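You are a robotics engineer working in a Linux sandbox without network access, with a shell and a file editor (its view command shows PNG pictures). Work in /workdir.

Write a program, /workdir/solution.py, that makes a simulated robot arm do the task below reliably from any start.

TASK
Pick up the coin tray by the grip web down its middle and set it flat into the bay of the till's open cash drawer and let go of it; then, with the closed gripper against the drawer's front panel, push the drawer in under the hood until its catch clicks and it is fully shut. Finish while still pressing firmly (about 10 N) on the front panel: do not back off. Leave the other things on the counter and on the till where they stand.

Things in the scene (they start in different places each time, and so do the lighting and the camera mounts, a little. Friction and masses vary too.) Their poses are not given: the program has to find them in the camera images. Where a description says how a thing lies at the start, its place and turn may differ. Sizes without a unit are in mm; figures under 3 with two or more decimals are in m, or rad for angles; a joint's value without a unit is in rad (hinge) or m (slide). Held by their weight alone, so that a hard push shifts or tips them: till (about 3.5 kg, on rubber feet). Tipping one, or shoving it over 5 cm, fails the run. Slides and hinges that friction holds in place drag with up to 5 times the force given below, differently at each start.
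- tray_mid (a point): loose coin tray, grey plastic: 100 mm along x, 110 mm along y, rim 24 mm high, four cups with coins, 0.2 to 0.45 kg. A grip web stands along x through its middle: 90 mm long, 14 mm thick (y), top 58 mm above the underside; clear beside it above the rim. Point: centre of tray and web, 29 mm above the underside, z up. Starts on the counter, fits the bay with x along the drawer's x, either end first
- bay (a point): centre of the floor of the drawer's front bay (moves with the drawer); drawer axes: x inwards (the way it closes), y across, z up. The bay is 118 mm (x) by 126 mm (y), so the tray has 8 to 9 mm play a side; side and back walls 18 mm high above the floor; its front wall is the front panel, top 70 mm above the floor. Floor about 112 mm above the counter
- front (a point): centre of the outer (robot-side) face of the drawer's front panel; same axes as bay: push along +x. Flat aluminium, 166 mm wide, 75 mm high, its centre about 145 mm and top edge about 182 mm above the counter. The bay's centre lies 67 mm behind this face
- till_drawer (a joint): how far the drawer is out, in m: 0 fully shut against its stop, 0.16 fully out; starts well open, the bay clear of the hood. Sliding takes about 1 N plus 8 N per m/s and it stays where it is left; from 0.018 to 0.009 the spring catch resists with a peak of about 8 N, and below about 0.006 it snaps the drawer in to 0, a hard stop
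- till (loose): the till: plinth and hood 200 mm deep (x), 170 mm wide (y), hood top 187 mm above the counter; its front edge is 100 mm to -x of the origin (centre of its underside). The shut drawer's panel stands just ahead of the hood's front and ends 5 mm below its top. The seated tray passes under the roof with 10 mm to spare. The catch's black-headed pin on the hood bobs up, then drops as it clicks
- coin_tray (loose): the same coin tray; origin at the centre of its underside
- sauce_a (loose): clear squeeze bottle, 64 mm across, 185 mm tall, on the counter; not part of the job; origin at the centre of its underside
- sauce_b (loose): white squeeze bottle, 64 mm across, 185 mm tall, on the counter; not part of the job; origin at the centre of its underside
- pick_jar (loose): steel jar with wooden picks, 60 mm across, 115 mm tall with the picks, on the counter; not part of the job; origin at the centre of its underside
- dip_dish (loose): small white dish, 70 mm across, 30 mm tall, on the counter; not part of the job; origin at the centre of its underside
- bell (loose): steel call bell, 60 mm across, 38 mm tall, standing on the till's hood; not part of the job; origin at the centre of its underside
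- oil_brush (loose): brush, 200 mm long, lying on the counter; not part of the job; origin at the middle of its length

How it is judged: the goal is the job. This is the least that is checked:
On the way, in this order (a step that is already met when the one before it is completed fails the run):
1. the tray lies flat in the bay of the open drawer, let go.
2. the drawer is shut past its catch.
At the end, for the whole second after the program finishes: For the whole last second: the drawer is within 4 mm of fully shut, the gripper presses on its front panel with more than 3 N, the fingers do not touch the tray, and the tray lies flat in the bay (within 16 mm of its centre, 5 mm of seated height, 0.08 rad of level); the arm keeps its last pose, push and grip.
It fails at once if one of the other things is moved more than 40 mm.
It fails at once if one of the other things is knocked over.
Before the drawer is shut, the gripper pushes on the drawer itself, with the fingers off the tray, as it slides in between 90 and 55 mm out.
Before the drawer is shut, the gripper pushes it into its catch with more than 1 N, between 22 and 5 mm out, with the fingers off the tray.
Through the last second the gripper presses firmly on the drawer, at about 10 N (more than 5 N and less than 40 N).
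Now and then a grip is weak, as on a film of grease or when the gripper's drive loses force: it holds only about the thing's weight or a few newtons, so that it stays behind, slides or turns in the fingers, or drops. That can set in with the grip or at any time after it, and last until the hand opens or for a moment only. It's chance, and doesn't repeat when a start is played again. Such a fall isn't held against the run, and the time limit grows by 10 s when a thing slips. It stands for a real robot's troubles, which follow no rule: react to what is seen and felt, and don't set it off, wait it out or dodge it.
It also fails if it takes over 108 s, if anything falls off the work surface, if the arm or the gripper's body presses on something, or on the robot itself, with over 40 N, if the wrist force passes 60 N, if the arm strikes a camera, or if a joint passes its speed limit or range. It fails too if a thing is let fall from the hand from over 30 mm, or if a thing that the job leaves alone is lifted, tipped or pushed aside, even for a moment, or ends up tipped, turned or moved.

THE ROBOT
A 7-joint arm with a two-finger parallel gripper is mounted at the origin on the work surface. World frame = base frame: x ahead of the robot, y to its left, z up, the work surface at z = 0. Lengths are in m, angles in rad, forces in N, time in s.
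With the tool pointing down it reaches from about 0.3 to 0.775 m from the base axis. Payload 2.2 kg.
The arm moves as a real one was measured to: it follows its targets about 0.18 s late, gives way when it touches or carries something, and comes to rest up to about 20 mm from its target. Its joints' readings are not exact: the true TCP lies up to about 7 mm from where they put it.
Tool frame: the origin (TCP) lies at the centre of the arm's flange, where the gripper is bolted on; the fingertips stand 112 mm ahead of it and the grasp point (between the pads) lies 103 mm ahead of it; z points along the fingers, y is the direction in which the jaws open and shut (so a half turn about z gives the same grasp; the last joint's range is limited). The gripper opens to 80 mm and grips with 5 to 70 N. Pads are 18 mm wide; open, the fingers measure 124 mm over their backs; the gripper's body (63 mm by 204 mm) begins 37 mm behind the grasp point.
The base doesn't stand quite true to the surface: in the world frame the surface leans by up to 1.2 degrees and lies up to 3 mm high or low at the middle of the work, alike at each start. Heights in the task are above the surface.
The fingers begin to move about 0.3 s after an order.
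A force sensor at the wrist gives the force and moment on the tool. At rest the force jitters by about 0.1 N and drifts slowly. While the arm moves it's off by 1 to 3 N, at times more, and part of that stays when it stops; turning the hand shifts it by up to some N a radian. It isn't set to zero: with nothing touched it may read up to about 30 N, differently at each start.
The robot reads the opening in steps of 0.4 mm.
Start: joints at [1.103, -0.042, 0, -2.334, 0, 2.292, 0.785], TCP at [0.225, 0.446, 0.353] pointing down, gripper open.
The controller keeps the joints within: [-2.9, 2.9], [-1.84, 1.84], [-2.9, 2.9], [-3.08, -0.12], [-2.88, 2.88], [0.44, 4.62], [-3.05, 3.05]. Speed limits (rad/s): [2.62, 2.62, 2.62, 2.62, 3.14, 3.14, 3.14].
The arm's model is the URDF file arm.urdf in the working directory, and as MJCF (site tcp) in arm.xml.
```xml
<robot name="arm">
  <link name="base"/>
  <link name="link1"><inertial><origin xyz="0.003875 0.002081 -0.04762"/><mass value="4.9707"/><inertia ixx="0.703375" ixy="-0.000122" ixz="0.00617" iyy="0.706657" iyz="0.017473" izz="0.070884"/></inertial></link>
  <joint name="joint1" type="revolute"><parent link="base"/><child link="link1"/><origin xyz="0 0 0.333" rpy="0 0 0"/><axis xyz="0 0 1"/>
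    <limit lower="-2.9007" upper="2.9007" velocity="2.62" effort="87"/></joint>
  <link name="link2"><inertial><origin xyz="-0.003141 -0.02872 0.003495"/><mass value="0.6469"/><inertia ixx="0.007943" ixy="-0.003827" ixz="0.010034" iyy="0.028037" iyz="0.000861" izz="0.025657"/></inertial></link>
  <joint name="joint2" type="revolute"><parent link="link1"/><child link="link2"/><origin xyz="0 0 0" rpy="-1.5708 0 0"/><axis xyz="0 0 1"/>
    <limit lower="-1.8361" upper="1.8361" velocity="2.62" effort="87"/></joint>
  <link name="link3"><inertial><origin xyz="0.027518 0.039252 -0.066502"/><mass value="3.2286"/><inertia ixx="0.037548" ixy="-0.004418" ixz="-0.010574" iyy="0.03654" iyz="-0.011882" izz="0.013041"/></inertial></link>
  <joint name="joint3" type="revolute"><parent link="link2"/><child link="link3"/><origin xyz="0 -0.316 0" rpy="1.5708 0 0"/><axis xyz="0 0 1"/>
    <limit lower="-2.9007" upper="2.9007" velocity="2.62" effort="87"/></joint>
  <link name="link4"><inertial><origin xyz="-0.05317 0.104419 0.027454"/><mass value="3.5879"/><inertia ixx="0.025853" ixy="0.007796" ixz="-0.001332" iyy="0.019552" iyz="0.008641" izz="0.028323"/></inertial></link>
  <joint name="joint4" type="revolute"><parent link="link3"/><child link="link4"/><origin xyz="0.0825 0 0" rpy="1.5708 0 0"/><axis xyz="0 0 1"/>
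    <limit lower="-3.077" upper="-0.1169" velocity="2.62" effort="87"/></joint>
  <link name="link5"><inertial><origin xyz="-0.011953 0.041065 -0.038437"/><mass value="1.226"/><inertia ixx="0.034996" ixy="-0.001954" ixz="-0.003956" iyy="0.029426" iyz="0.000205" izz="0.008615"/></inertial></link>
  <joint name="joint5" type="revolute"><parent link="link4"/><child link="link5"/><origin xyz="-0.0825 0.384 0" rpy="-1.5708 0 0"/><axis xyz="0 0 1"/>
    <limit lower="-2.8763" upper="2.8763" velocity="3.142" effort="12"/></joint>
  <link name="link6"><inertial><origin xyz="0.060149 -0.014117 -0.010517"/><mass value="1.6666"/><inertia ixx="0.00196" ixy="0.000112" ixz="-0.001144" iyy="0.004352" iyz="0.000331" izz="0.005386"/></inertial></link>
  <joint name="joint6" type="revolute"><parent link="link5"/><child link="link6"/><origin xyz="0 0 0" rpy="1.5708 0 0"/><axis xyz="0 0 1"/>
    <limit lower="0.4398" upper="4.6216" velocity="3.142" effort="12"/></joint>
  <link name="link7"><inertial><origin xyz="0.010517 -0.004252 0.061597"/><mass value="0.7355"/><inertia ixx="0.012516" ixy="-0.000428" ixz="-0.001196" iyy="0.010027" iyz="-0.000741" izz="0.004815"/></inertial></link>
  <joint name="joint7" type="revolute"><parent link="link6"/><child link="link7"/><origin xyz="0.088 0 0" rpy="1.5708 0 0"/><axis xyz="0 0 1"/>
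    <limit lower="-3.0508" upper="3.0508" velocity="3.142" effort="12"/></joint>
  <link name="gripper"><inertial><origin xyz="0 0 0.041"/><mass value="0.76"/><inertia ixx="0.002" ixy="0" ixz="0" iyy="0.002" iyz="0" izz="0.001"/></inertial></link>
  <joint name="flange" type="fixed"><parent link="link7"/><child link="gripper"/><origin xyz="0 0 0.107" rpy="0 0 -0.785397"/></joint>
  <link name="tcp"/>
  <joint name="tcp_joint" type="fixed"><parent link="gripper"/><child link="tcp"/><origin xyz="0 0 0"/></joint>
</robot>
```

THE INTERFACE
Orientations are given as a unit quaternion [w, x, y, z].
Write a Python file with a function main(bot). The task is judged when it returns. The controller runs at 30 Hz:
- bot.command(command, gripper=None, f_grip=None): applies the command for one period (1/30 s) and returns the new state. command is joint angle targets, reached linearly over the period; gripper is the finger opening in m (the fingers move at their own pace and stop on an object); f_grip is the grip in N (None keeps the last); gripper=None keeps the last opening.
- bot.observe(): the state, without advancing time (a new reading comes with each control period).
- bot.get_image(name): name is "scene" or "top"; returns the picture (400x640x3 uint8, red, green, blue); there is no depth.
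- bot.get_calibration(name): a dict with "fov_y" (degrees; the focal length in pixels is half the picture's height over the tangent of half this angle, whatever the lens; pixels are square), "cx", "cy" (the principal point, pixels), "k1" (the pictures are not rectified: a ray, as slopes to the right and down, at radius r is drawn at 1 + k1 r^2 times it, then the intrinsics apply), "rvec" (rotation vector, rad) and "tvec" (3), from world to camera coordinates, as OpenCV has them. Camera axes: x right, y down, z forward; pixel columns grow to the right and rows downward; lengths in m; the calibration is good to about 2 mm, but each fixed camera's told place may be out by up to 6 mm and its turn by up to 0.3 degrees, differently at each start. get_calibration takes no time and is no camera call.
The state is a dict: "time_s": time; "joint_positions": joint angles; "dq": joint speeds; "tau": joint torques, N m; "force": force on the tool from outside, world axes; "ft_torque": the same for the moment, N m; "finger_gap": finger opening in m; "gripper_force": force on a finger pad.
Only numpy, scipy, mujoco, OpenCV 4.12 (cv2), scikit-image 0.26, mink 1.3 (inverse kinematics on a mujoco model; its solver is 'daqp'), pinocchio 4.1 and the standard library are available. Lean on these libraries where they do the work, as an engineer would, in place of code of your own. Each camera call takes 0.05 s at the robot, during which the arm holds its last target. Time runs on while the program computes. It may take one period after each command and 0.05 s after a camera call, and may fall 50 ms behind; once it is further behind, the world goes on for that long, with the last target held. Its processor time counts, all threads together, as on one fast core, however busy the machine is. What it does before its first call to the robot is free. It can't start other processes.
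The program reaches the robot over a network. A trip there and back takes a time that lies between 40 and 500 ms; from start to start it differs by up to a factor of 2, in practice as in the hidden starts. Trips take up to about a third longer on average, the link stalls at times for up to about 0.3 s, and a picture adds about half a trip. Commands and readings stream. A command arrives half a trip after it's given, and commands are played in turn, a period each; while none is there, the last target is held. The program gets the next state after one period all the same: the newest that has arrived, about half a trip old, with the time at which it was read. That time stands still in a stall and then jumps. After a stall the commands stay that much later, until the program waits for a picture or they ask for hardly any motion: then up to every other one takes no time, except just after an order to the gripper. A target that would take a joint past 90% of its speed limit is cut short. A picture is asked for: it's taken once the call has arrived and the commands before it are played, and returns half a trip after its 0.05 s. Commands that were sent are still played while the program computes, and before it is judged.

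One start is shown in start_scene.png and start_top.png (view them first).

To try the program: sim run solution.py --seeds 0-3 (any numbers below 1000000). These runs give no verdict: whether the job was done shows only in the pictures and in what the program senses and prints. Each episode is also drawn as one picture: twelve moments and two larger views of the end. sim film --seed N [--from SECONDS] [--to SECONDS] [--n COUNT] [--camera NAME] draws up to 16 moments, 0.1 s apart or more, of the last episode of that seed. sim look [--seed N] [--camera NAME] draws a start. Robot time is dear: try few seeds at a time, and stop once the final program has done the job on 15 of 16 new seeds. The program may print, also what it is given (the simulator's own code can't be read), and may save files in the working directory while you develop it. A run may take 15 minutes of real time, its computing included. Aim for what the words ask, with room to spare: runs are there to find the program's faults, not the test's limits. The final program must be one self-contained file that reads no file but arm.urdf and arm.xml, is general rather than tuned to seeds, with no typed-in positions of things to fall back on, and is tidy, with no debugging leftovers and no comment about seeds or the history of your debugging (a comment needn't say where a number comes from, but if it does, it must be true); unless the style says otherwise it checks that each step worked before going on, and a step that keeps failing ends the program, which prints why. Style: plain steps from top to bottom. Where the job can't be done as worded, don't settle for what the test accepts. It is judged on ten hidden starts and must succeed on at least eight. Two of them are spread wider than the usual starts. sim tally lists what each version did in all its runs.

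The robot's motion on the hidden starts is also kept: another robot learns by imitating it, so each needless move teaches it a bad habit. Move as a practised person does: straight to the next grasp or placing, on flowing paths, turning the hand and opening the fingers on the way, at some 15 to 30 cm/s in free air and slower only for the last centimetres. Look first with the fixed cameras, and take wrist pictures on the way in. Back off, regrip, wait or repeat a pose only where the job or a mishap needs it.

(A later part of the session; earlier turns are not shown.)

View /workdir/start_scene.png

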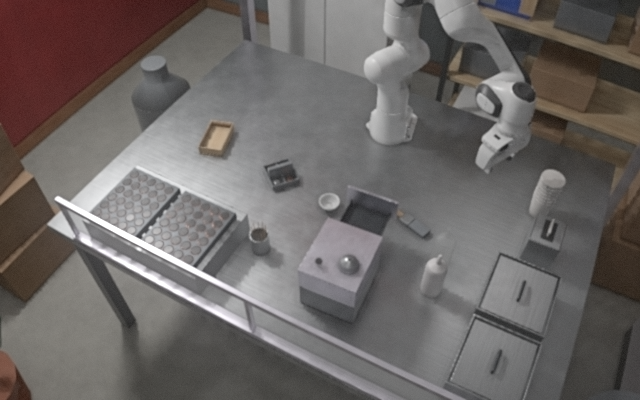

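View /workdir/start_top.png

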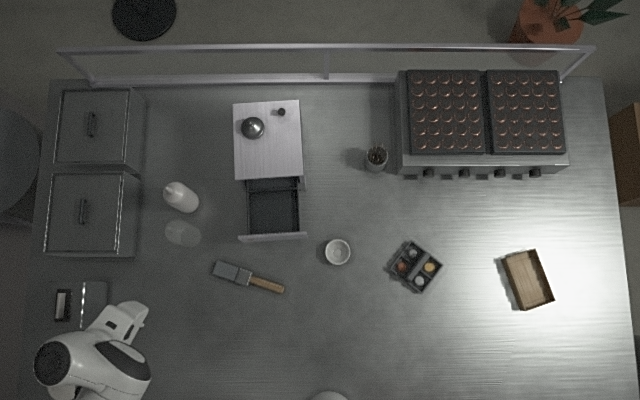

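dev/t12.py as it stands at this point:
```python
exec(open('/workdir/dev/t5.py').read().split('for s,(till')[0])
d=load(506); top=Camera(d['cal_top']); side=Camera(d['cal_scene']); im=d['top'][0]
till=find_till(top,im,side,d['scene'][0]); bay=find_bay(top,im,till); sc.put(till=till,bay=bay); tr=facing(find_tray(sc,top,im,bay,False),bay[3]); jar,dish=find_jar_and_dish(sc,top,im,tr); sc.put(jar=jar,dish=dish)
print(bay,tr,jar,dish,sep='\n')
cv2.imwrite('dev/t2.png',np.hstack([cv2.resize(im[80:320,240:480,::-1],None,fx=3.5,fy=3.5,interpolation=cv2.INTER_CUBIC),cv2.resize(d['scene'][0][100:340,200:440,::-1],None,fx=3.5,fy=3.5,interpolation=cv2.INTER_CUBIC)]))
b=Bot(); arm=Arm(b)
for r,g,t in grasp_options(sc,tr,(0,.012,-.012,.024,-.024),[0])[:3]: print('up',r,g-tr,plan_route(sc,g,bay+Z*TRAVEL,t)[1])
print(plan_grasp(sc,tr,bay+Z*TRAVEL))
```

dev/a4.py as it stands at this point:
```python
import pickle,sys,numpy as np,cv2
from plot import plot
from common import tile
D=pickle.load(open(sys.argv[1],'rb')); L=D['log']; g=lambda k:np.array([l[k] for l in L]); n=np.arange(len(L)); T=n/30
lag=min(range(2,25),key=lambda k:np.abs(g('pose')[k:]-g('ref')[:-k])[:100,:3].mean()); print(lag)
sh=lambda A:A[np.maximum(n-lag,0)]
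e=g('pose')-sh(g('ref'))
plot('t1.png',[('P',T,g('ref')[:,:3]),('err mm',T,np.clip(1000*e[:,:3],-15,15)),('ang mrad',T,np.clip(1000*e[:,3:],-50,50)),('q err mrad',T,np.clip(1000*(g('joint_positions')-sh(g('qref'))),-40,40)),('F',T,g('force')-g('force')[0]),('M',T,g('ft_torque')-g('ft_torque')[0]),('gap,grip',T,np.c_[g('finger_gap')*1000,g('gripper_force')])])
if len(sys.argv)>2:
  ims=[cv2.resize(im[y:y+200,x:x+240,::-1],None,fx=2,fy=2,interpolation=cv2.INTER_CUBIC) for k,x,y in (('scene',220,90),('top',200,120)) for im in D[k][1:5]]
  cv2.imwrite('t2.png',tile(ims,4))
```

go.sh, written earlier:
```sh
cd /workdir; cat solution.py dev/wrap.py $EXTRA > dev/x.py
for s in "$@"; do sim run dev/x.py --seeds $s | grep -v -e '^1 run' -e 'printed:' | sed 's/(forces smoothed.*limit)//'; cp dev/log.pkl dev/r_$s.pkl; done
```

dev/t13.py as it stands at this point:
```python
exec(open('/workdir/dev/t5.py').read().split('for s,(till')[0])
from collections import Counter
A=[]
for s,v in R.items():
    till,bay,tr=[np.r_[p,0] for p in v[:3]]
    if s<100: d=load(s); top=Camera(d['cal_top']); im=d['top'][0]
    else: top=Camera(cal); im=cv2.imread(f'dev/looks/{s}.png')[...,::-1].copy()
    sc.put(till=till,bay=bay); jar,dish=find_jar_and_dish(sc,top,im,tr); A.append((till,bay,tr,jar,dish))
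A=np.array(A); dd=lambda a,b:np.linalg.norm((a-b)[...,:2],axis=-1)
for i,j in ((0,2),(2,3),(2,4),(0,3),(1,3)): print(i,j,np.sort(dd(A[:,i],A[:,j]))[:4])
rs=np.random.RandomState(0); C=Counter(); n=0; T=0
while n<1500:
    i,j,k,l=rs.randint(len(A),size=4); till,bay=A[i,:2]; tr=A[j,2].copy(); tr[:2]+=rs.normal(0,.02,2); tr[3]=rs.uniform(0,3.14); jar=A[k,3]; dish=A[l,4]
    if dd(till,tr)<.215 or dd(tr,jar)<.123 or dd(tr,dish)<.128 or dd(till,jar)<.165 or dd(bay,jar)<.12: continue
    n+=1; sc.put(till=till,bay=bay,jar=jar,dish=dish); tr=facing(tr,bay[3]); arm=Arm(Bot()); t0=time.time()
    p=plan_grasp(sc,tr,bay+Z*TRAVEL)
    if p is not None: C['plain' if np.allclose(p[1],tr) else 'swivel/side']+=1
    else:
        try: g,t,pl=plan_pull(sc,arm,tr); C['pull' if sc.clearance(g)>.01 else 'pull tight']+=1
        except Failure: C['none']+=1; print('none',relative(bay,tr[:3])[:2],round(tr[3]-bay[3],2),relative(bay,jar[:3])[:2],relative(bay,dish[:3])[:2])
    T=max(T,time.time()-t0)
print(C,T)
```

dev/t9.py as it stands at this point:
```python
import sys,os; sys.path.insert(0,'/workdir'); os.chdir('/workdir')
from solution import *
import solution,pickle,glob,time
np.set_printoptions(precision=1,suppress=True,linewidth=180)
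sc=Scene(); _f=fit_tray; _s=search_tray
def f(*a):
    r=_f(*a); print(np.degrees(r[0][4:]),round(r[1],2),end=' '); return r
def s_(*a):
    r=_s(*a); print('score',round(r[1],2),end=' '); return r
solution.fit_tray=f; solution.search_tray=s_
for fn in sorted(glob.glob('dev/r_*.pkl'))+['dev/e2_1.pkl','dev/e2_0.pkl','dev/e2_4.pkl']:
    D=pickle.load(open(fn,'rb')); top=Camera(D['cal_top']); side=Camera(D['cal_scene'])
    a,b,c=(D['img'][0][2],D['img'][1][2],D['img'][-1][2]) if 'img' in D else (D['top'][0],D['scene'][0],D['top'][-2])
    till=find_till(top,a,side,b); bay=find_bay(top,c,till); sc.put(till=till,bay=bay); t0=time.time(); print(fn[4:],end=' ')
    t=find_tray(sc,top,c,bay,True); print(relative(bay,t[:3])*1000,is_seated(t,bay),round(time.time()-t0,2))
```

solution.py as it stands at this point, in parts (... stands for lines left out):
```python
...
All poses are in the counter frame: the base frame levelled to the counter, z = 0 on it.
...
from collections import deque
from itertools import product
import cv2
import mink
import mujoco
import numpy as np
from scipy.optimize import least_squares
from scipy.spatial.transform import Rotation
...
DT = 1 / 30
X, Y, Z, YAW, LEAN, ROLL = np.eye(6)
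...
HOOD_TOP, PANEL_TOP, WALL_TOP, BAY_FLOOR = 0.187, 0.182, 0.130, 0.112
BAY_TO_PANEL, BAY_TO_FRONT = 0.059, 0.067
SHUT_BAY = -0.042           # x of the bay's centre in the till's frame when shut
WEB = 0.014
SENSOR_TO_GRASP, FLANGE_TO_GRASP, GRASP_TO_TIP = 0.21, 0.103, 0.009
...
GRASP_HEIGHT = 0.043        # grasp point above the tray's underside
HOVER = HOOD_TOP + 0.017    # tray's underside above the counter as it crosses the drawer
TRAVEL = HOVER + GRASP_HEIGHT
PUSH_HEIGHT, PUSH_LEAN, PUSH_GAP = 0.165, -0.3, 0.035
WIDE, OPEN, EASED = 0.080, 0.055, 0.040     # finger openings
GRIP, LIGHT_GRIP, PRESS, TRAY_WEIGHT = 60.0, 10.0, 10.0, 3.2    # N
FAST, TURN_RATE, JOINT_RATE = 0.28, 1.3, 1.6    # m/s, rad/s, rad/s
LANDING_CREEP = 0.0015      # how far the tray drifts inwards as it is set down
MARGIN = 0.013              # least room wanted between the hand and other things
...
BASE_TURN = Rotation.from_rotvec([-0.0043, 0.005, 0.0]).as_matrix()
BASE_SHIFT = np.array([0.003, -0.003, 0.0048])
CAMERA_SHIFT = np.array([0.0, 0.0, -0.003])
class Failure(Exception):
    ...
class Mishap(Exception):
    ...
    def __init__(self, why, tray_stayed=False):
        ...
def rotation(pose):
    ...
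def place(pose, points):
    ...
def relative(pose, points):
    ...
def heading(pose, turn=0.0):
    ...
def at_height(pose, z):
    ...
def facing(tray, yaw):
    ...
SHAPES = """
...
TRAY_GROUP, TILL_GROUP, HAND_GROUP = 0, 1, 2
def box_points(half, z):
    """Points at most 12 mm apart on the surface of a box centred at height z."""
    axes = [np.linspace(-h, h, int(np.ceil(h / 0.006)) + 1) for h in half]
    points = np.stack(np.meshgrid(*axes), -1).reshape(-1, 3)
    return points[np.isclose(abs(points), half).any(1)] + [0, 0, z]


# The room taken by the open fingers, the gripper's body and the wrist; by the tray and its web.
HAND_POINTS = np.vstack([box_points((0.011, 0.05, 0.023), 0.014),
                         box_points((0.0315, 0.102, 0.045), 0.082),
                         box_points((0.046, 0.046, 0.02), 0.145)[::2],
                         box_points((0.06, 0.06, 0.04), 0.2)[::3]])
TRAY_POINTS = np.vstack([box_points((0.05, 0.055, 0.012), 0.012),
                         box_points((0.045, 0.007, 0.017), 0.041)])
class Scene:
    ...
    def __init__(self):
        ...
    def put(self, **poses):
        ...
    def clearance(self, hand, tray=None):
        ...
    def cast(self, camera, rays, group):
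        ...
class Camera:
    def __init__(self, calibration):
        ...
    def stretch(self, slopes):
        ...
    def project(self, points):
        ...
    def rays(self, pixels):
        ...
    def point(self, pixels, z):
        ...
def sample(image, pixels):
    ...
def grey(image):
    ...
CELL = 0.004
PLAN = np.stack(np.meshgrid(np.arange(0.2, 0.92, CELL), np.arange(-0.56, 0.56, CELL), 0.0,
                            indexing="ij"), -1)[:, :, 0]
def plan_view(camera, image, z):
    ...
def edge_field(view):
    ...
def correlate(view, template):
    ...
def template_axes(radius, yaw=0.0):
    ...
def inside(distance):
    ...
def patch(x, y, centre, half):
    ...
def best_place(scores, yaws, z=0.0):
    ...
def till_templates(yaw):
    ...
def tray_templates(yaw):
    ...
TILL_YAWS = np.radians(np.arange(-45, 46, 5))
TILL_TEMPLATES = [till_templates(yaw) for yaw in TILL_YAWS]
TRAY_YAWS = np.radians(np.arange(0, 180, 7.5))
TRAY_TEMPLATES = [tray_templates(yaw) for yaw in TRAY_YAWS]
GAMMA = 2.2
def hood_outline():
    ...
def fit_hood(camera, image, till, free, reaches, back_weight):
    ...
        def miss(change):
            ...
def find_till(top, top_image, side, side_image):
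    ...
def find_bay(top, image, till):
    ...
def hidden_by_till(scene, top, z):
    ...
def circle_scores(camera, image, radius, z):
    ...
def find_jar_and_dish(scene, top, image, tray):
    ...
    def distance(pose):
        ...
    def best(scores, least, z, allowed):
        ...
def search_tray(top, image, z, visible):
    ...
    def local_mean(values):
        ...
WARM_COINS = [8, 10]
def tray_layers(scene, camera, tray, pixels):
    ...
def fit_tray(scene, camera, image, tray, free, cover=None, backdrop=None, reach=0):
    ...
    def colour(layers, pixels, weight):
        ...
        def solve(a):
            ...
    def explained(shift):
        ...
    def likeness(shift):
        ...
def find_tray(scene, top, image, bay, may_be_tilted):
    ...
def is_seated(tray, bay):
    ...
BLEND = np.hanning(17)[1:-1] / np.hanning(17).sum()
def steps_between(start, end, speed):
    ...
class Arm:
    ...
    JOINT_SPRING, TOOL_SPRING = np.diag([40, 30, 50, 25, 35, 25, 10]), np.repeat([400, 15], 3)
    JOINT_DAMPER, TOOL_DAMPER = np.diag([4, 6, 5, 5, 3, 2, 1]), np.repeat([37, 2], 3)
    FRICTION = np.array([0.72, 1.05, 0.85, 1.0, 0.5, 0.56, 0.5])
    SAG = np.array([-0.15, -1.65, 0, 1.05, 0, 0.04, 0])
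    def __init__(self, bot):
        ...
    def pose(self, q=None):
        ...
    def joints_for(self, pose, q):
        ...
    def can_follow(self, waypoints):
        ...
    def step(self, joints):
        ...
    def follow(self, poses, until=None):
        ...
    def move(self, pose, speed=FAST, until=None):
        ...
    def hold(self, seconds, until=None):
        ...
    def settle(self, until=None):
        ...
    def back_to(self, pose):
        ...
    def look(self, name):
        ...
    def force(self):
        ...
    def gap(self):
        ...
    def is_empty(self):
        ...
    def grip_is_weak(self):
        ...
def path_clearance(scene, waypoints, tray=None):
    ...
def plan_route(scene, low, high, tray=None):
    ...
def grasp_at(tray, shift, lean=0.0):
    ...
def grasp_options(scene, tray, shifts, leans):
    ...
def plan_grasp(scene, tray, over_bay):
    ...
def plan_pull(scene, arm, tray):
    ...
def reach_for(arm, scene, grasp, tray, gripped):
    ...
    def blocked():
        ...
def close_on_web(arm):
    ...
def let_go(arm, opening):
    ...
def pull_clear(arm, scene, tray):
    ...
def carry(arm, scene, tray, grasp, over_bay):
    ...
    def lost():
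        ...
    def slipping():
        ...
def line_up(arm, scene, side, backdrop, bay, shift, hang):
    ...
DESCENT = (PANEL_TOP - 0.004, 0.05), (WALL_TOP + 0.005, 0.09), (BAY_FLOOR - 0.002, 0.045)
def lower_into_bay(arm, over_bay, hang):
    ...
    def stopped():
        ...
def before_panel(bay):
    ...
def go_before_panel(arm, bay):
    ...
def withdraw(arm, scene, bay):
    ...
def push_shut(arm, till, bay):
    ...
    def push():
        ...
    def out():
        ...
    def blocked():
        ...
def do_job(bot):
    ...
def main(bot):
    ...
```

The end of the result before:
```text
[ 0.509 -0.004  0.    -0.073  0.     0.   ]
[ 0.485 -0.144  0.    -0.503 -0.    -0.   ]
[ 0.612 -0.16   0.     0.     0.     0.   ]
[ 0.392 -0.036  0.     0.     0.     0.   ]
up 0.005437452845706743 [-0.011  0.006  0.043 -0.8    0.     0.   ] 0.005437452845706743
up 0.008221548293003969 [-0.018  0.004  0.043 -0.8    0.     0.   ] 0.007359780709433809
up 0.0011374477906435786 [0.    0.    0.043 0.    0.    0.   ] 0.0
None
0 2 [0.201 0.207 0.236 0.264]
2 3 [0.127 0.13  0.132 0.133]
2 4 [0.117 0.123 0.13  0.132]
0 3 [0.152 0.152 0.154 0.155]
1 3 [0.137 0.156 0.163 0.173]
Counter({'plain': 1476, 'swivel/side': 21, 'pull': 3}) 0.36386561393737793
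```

```bash
cd /workdir; python - <<'E'
s=open('solution.py').read()
def rep(a,b):
    global s
    assert s.count(a)==1,(a,s.count(a)); s=s.replace(a,b)
rep('''                         box_points((0.046, 0.046, 0.02), 0.145)[::2],
                         box_points((0.06, 0.06, 0.04), 0.2)[::3]])''','''                         tube_points(0.046, 0.127, 0.16), tube_points(0.065, 0.16, 0.24)])''')
rep("# The room taken by the open",'''def tube_points(radius, bottom, top):
    """Points on the side of an upright cylinder."""
    angle, z = np.meshgrid(np.radians(np.arange(0, 360, 10)), np.arange(bottom, top, 0.012))
    return np.stack([radius * np.cos(angle), radius * np.sin(angle), z], -1).reshape(-1, 3)


# The room taken by the open''')
open('solution.py','w').write(s)
E
cat >> dev/t12.py <<'E'
for sw in (-.4,-.6,-.8,-1,-1.2):
    print(sw,[round(sc.clearance(grasp_at(tr,sh)+YAW*sw+heading(tr,sw+np.pi/2)*o)*1000) for sh in (-.024,0,.024) for o in (-.012,0)])
for r,g,t in grasp_options(sc,tr,(0.012, -0.012, 0.03, -0.03),(0,0.3, -0.3, 0.55, -0.55, 0.8, -0.8, 1.0, -1.0))[:5]: print(round(r,3),g-tr)
try: print(plan_pull(sc,arm,tr))
except Failure as e: print(e)
E
OMP_NUM_THREADS=1 python dev/t12.py | tail -n +5
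sed -i 's/tr\[:2\]+=rs.normal(0,.02,2)/tr[:2]=place(bay,[rs.uniform(-.15,.1),rs.uniform(-.2,-.07),0])[:2]/; s/n<1500/n<300/; s/dd(till,tr)<.215/dd(till,tr)<.2 or tr[1]>-.07/' dev/t13.py;  OMP_NUM_THREADS=1 python dev/t13.py | tail -n +6
```

```text
up 0.005437452845706743 [-0.011  0.006  0.043 -0.8    0.     0.   ] 0.005437452845706743
up 0.008221548293003969 [-0.018  0.004  0.043 -0.8    0.     0.   ] 0.007359780709433809
up 0.0011374477906435786 [0.    0.    0.043 0.    0.    0.   ] 0.0
None
-0.4 [0, 0, 0, 0, 0, 0]
-0.6 [0, 0, 1, 1, 0, 0]
-0.8 [5, 1, 3, 0, 0, 0]
-1 [6, 8, 5, 0, 0, 0]
-1.2 [4, 8, 7, 0, 0, 0]
0.005 [-0.002 -0.02   0.043 -0.2    0.3    0.   ]
0.004 [ 0.016 -0.033  0.043  0.     0.3    0.   ]
0.005 [-0.023 -0.009  0.043 -0.2    0.55   0.   ]
0.006 [-0.026  0.014  0.043  0.4   -1.     0.   ]
0.005 [-0.011  0.006  0.043 -0.8    0.     0.   ]
(array([ 0.474, -0.138,  0.043, -1.303,  0.   ,  0.   ]), array([ 0.477, -0.149,  0.   , -1.303,  0.   ,  0.   ]), array([-0.043, -0.026, -0.   , -0.   , -0.   , -0.   ]))
none [ 0.005 -0.109] -0.21 [ 0.11  -0.186] [-0.238 -0.534]
none [ 0.04  -0.147] -0.08 [ 0.004 -0.311] [-0.111 -0.586]
Counter({'plain': 178, 'swivel/side': 107, 'pull': 11, 'pull tight': 2, 'none': 2}) 0.7063426971435547
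```

```bash
cd /workdir; awk 'length>100{print FILENAME": "FNR": "length}' solution.py; bash dev/go.sh 506 121 162 103 173; sim tally | tail -3
```

```text
seed 506: ran (22.3 s, 1.18 s of it while the program computed)
  peaks : {'wrist_N': 13.7, 'joint_speed': 0.36}
    cams differ [-4.5  5.6] 1.0
    tray [-13.9, -141.6, 0.0, -24.6, -0.0, -0.0] 0.7
    hover: expected [0.5, 1.2, 204.4, 0.2, -0.1, 0.1] seen [-6.4, 5.7, 204.4, 0.2, -0.1, 0.1] 0.64
    drawer moved 0.0
    tray [-1.7, -1.5, 112.0, -0.5, -0.0, -0.0] 0.42
    The tray lies in the bay, -2 and -1 mm from its centre.
    The drawer is shut; pressing on it with 9.4 N.
    end out -2.7
seed 506 drawn, picture: /workdir/pics/film_54_506.png
seed 121: ran (24.07 s, 1.14 s of it while the program computed)
  peaks : {'wrist_N': 11.64, 'joint_speed': 0.49}
    cams differ [ 1.9 10.2] 1.0
    tray [-53.8, -158.9, 0.0, 25.6, 0.0, 0.0] 0.47
    hover: expected [-0.2, 1.2, 203.2, 0.0, 0.1, -0.0] seen [3.2, 5.4, 203.2, 0.0, 0.1, -0.0] 0.45
    The tray touched 70 mm above the bay's floor.
    The tray touched 12 mm above the bay's floor.
    drawer moved 2.0
    tray [0.9, -3.9, 112.0, -1.4, 0.0, 0.0] 0.51
    The tray lies in the bay, 1 and -4 mm from its centre.
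    The drawer is shut; pressing on it with 9.6 N.
    end out -4.3
seed 121 drawn, picture: /workdir/pics/film_55_121.png
seed 162: ran (19.26 s, 0.97 s of it while the program computed)
  peaks : {'wrist_N': 13.3, 'joint_speed': 0.35}
    cams differ [0.6 4.5] 1.0
    tray [-79.1, -176.2, 0.0, -13.7, -0.0, -0.0] 0.53
    hover: expected [0.6, 1.3, 205.0, 0.1, -0.1, -0.1] seen [-1.7, 4.9, 205.0, 0.1, -0.1, -0.1] 0.43
    drawer moved 0.0
    tray [-1.0, -0.7, 112.0, -2.4, 0.0, 0.0] 0.41
    The tray lies in the bay, -1 and -1 mm from its centre.
    The drawer is shut; pressing on it with 9.6 N.
    end out -2.5
seed 162 drawn, picture: /workdir/pics/film_56_162.png
seed 103: ran (24.52 s, 1.19 s of it while the program computed)
  peaks : {'wrist_N': 13.8, 'joint_speed': 0.53}
    cams differ [  1.3 -13.5] 0.99
    tray [-32.5, -77.5, 0.0, 63.7, 0.0, 0.0] 0.63
    hover: expected [0.7, 0.9, 203.9, 0.1, -0.1, -0.2] seen [-4.8, 5.2, 203.9, 0.1, -0.1, -0.2] 0.51
    drawer moved 0.0
    tray [-0.5, -1.8, 112.0, -0.3, 0.0, 0.0] 0.45
    The tray lies in the bay, -0 and -2 mm from its centre.
    The drawer is shut; pressing on it with 10.3 N.
    end out 0.7
seed 103 drawn, picture: /workdir/pics/film_57_103.png
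seed 173: ran (19.75 s, 1.04 s of it while the program computed)
  peaks : {'wrist_N': 13.92, 'joint_speed': 0.38}
    cams differ [5.2 1.5] 1.0
    tray [-55.5, -136.7, 0.0, -66.3, -0.0, -0.0] 0.54
    hover: expected [0.5, 1.9, 203.3, 0.2, -0.1, 0.3] seen [1.5, 2.0, 203.3, 0.2, -0.1, 0.3] 0.4
    drawer moved 0.0
    tray [-1.1, -0.9, 112.0, -0.6, 0.0, 0.0] 0.44
    The tray lies in the bay, -1 and -1 mm from its centre.
    The drawer is shut; pressing on it with 9.6 N.
    end out -0.5
seed 173 drawn, picture: /workdir/pics/film_58_173.png
version 20, solution.py: 8 runs, on seeds 500-507; peak wrist force 17 N, highest fall 0 mm, largest shift of a thing to be left alone 0 mm
version 21, dev/x.py: 5 runs, on seeds 103,121,162,173,506; peak wrist force 14 N, highest fall 0 mm, largest shift of a thing to be left alone 0 mm
The program as it stands hasn't run.
```

```bash
cd /workdir/dev; python hv.py 121 173; python a4.py r_121.pkl
```

View /workdir/dev/t2.png

View /workdir/dev/t1.png

```text
121 [3.3 5.2] 0.45566879037176466
173 [3.  2.8] 0.3344827785791262
12
```

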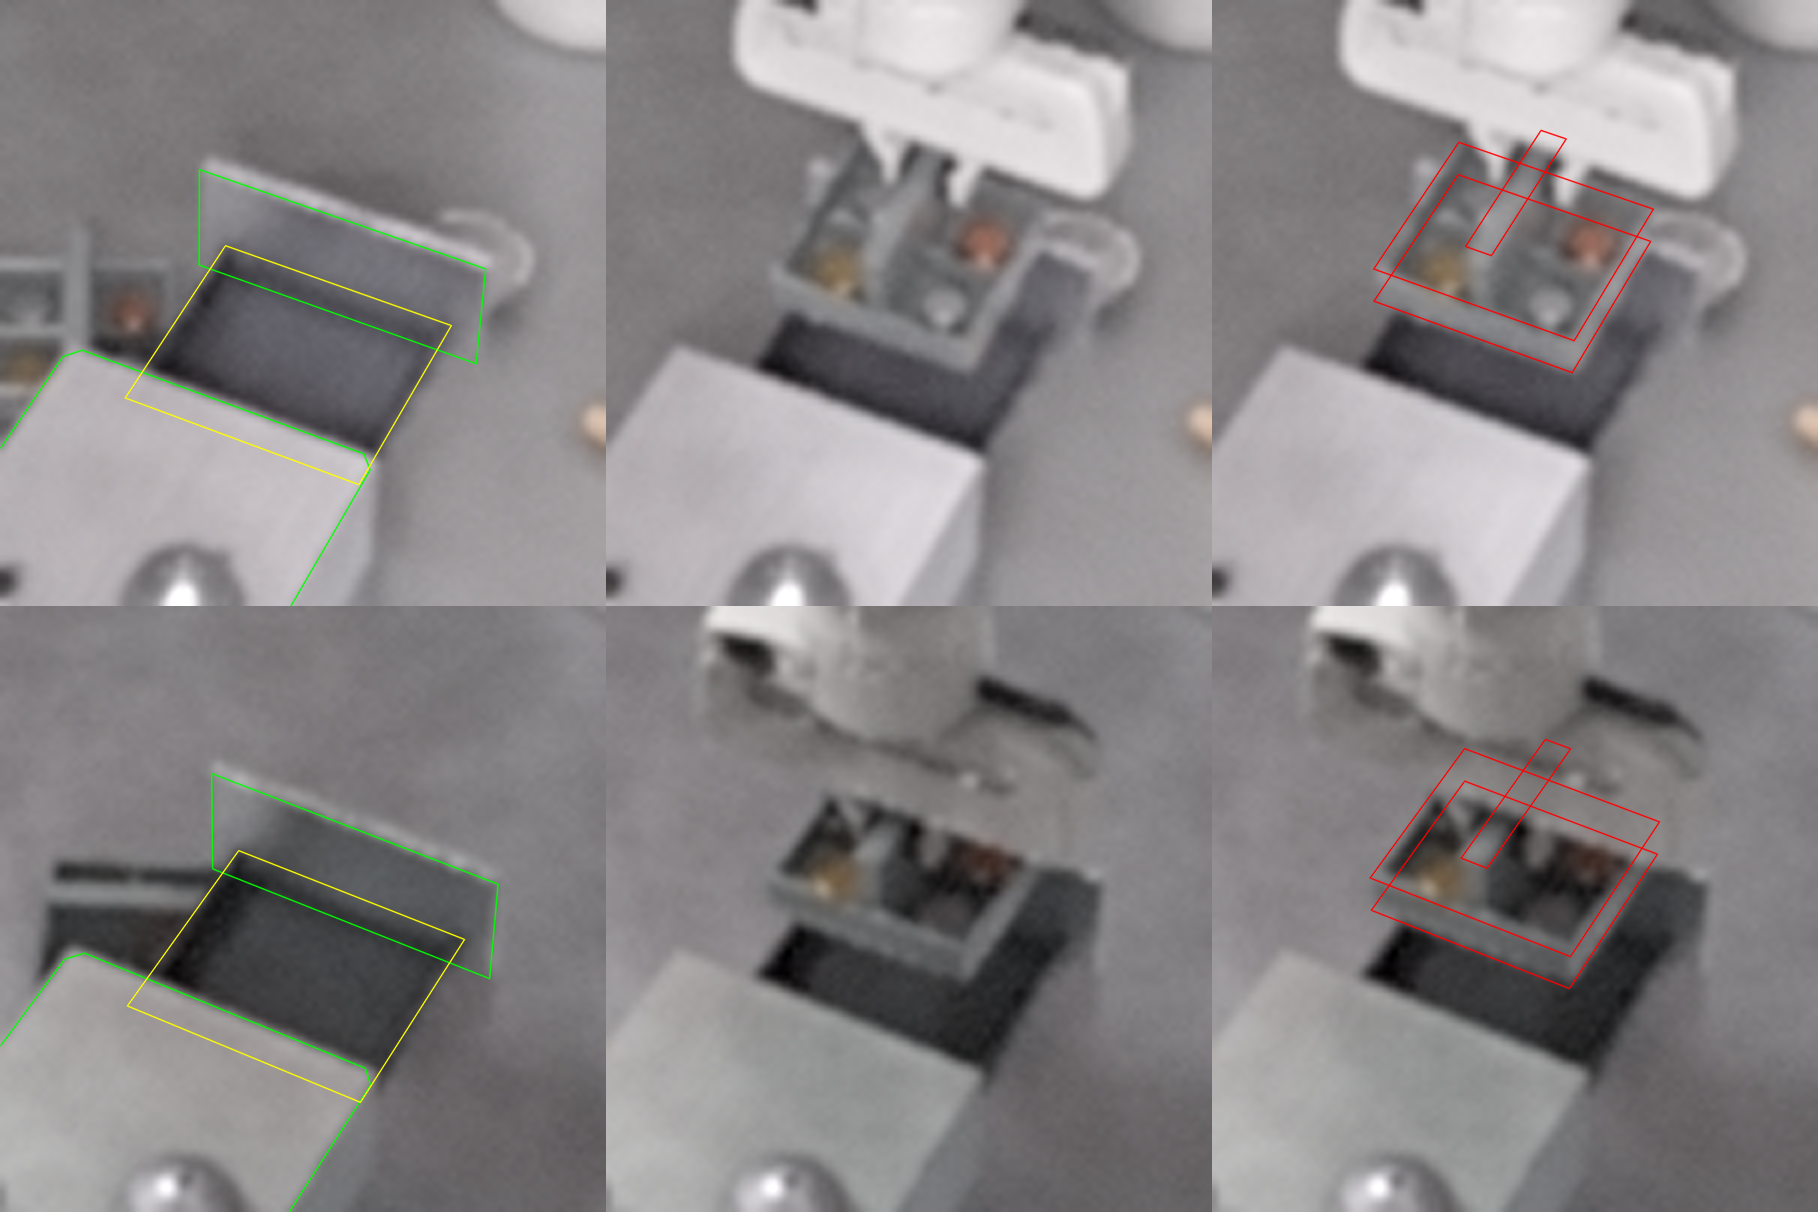

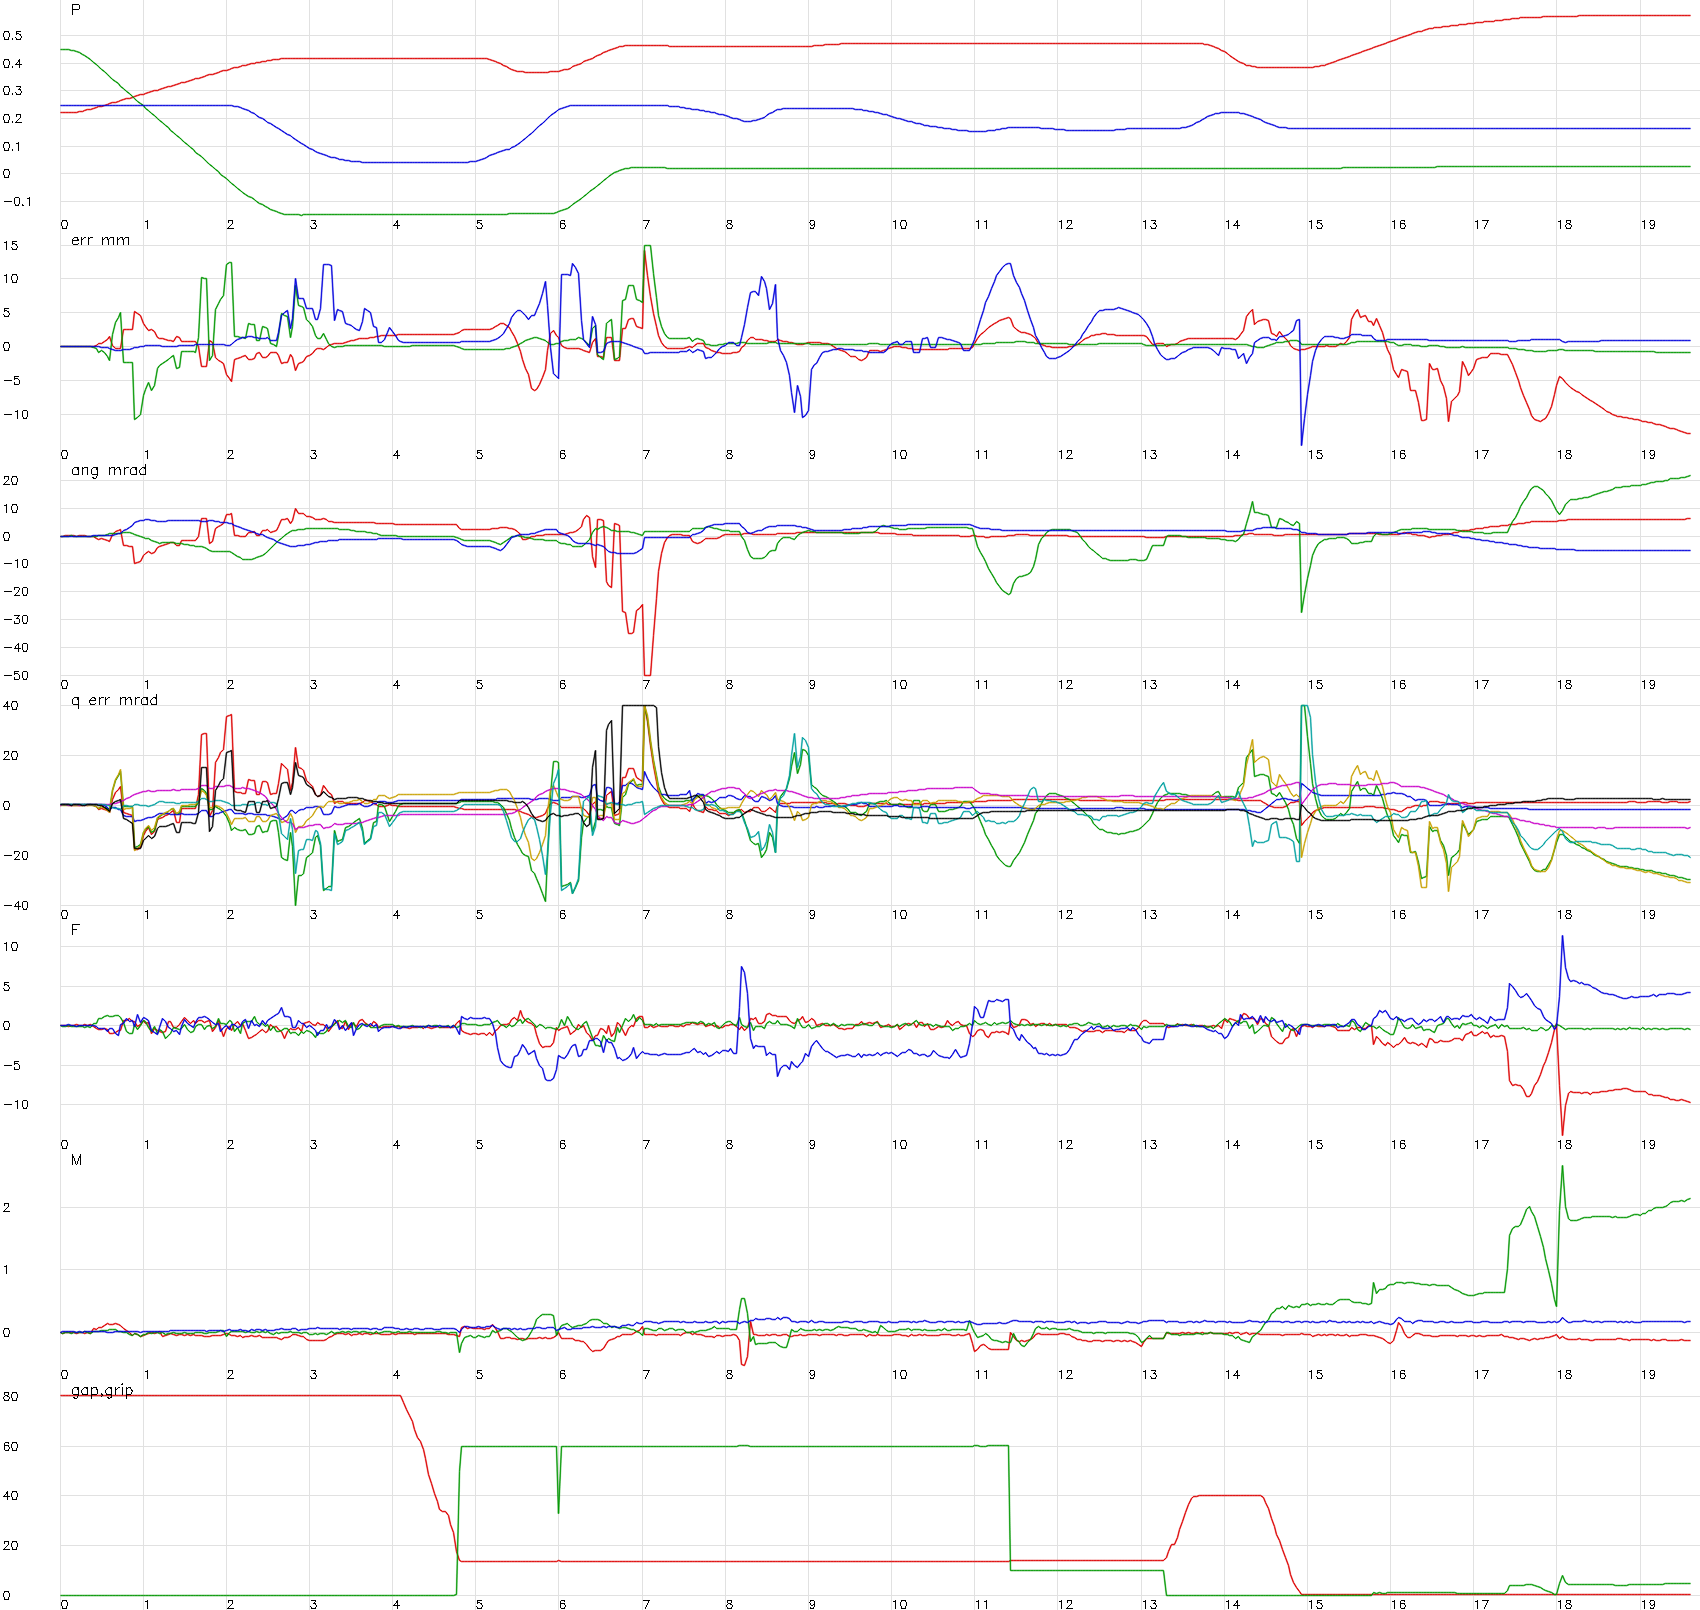

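```bash
cd /workdir; cat > dev/t14.py <<'E'
import sys,os; sys.path.insert(0,'/workdir'); os.chdir('/workdir')
from solution import *
import pickle,glob,time
np.set_printoptions(precision=1,suppress=True,linewidth=180)
sc=Scene()
for fn in sorted(glob.glob('dev/r_*.pkl')):
    D=pickle.load(open(fn,'rb')); top=Camera(D['cal_top']); side=Camera(D['cal_scene']); I=D['img']
    till=find_till(top,I[0][2],side,I[1][2]); bay=find_bay(top,I[0][2],till)
    _,_,im,hand=[i for i in I[2:] if i[0]=='scene'][0]; hand=np.r_[hand,0][:6]; sc.put(hand=hand); sh=relative(bay,hand[:3])[0]
    t,e=fit_tray(sc,side,im,hand-Z*.043-heading(hand)*sh,[X,Y],HAND_GROUP,I[1][2],8); t0=time.time()
    t2,e2=fit_tray(sc,side,im,t,[X,Y,LEAN],HAND_GROUP,I[1][2])
    print(fn[6:-4],round(sh*1000),relative(bay,t[:3])[:2]*1000,round(e,2),relative(bay,t2[:3])[:2]*1000,'lean',np.degrees(t2[4]).round(1),round(e2,2),round(time.time()-t0,2))
E
OMP_NUM_THREADS=1 python dev/t14.py
```

```text
0 0 [-2.9  0. ] 0.44 [-7.4 -0.7] lean 6.8 0.45 0.05
1 1 [-11.5  10.6] 0.4 [-17.5   9.9] lean 8.9 0.47 0.06
10 13 [2.9 7.4] 0.52 [0.8 6.6] lean 2.9 0.52 0.05
103 2 [-4.4  5.3] 0.51 [-5.2  4.9] lean 1.1 0.51 0.05
11 0 [-6.8  1.4] 0.65 [-4.9  1.8] lean -2.8 0.66 0.05
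118 1 [-1.8 -4.1] 0.33 [-5.3 -3.3] lean 4.6 0.32 0.05
121 -23 [3.8 5.6] 0.45 [-1.  5.] lean 7.5 0.45 0.05
128 -11 [-5.   5.3] 0.53 [-5.2  5.2] lean 0.5 0.54 0.05
135 -23 [-0.8  5.4] 0.48 [-0.8  5.4] lean 0.4 0.48 0.05
137 1 [3.3 8.7] 0.56 [-0.1  8. ] lean 5.1 0.51 0.05
160 -1 [-14.7  -4.7] 0.53 [-14.4  -4.7] lean -1.2 0.57 0.05
162 -10 [-1.9  4.8] 0.43 [-4.7  4.4] lean 3.2 0.43 0.05
167 -22 [-0.1  1.1] 0.48 [-3.7  0.1] lean 6.2 0.5 0.05
171 2 [-6.5 -0.4] 0.51 [-11.2  -1.5] lean 7.4 0.53 0.05
173 12 [1.2 1.9] 0.4 [3.5 2.4] lean -2.3 0.39 0.05
2 2 [-1.2  2.1] 0.53 [-3.1  1.6] lean 2.3 0.54 0.05
3 1 [3.9 3.7] 0.57 [2.  3.4] lean 2.6 0.53 0.05
4 0 [-12.   -2.1] 0.6 [-9.9 -1.5] lean -2.9 0.6 0.05
5 -1 [-6.4 -3.6] 0.43 [-16.5  -4.7] lean 12.3 0.44 0.05
506 0 [-6.3  5.7] 0.64 [-4.9  6.1] lean -2.5 0.64 0.05
6 3 [-0.7 -0.4] 0.36 [-2. -1.] lean 1.8 0.36 0.05
7 0 [-4.3  5.5] 0.61 [-5.2  5.3] lean 1.3 0.6 0.05
8 1 [-6.6 -1.5] 0.61 [-5.4 -1.4] lean -1.7 0.62 0.05
9 1 [-1.9  4. ] 0.44 [-10.9   2.9] lean 11.3 0.46 0.05
```

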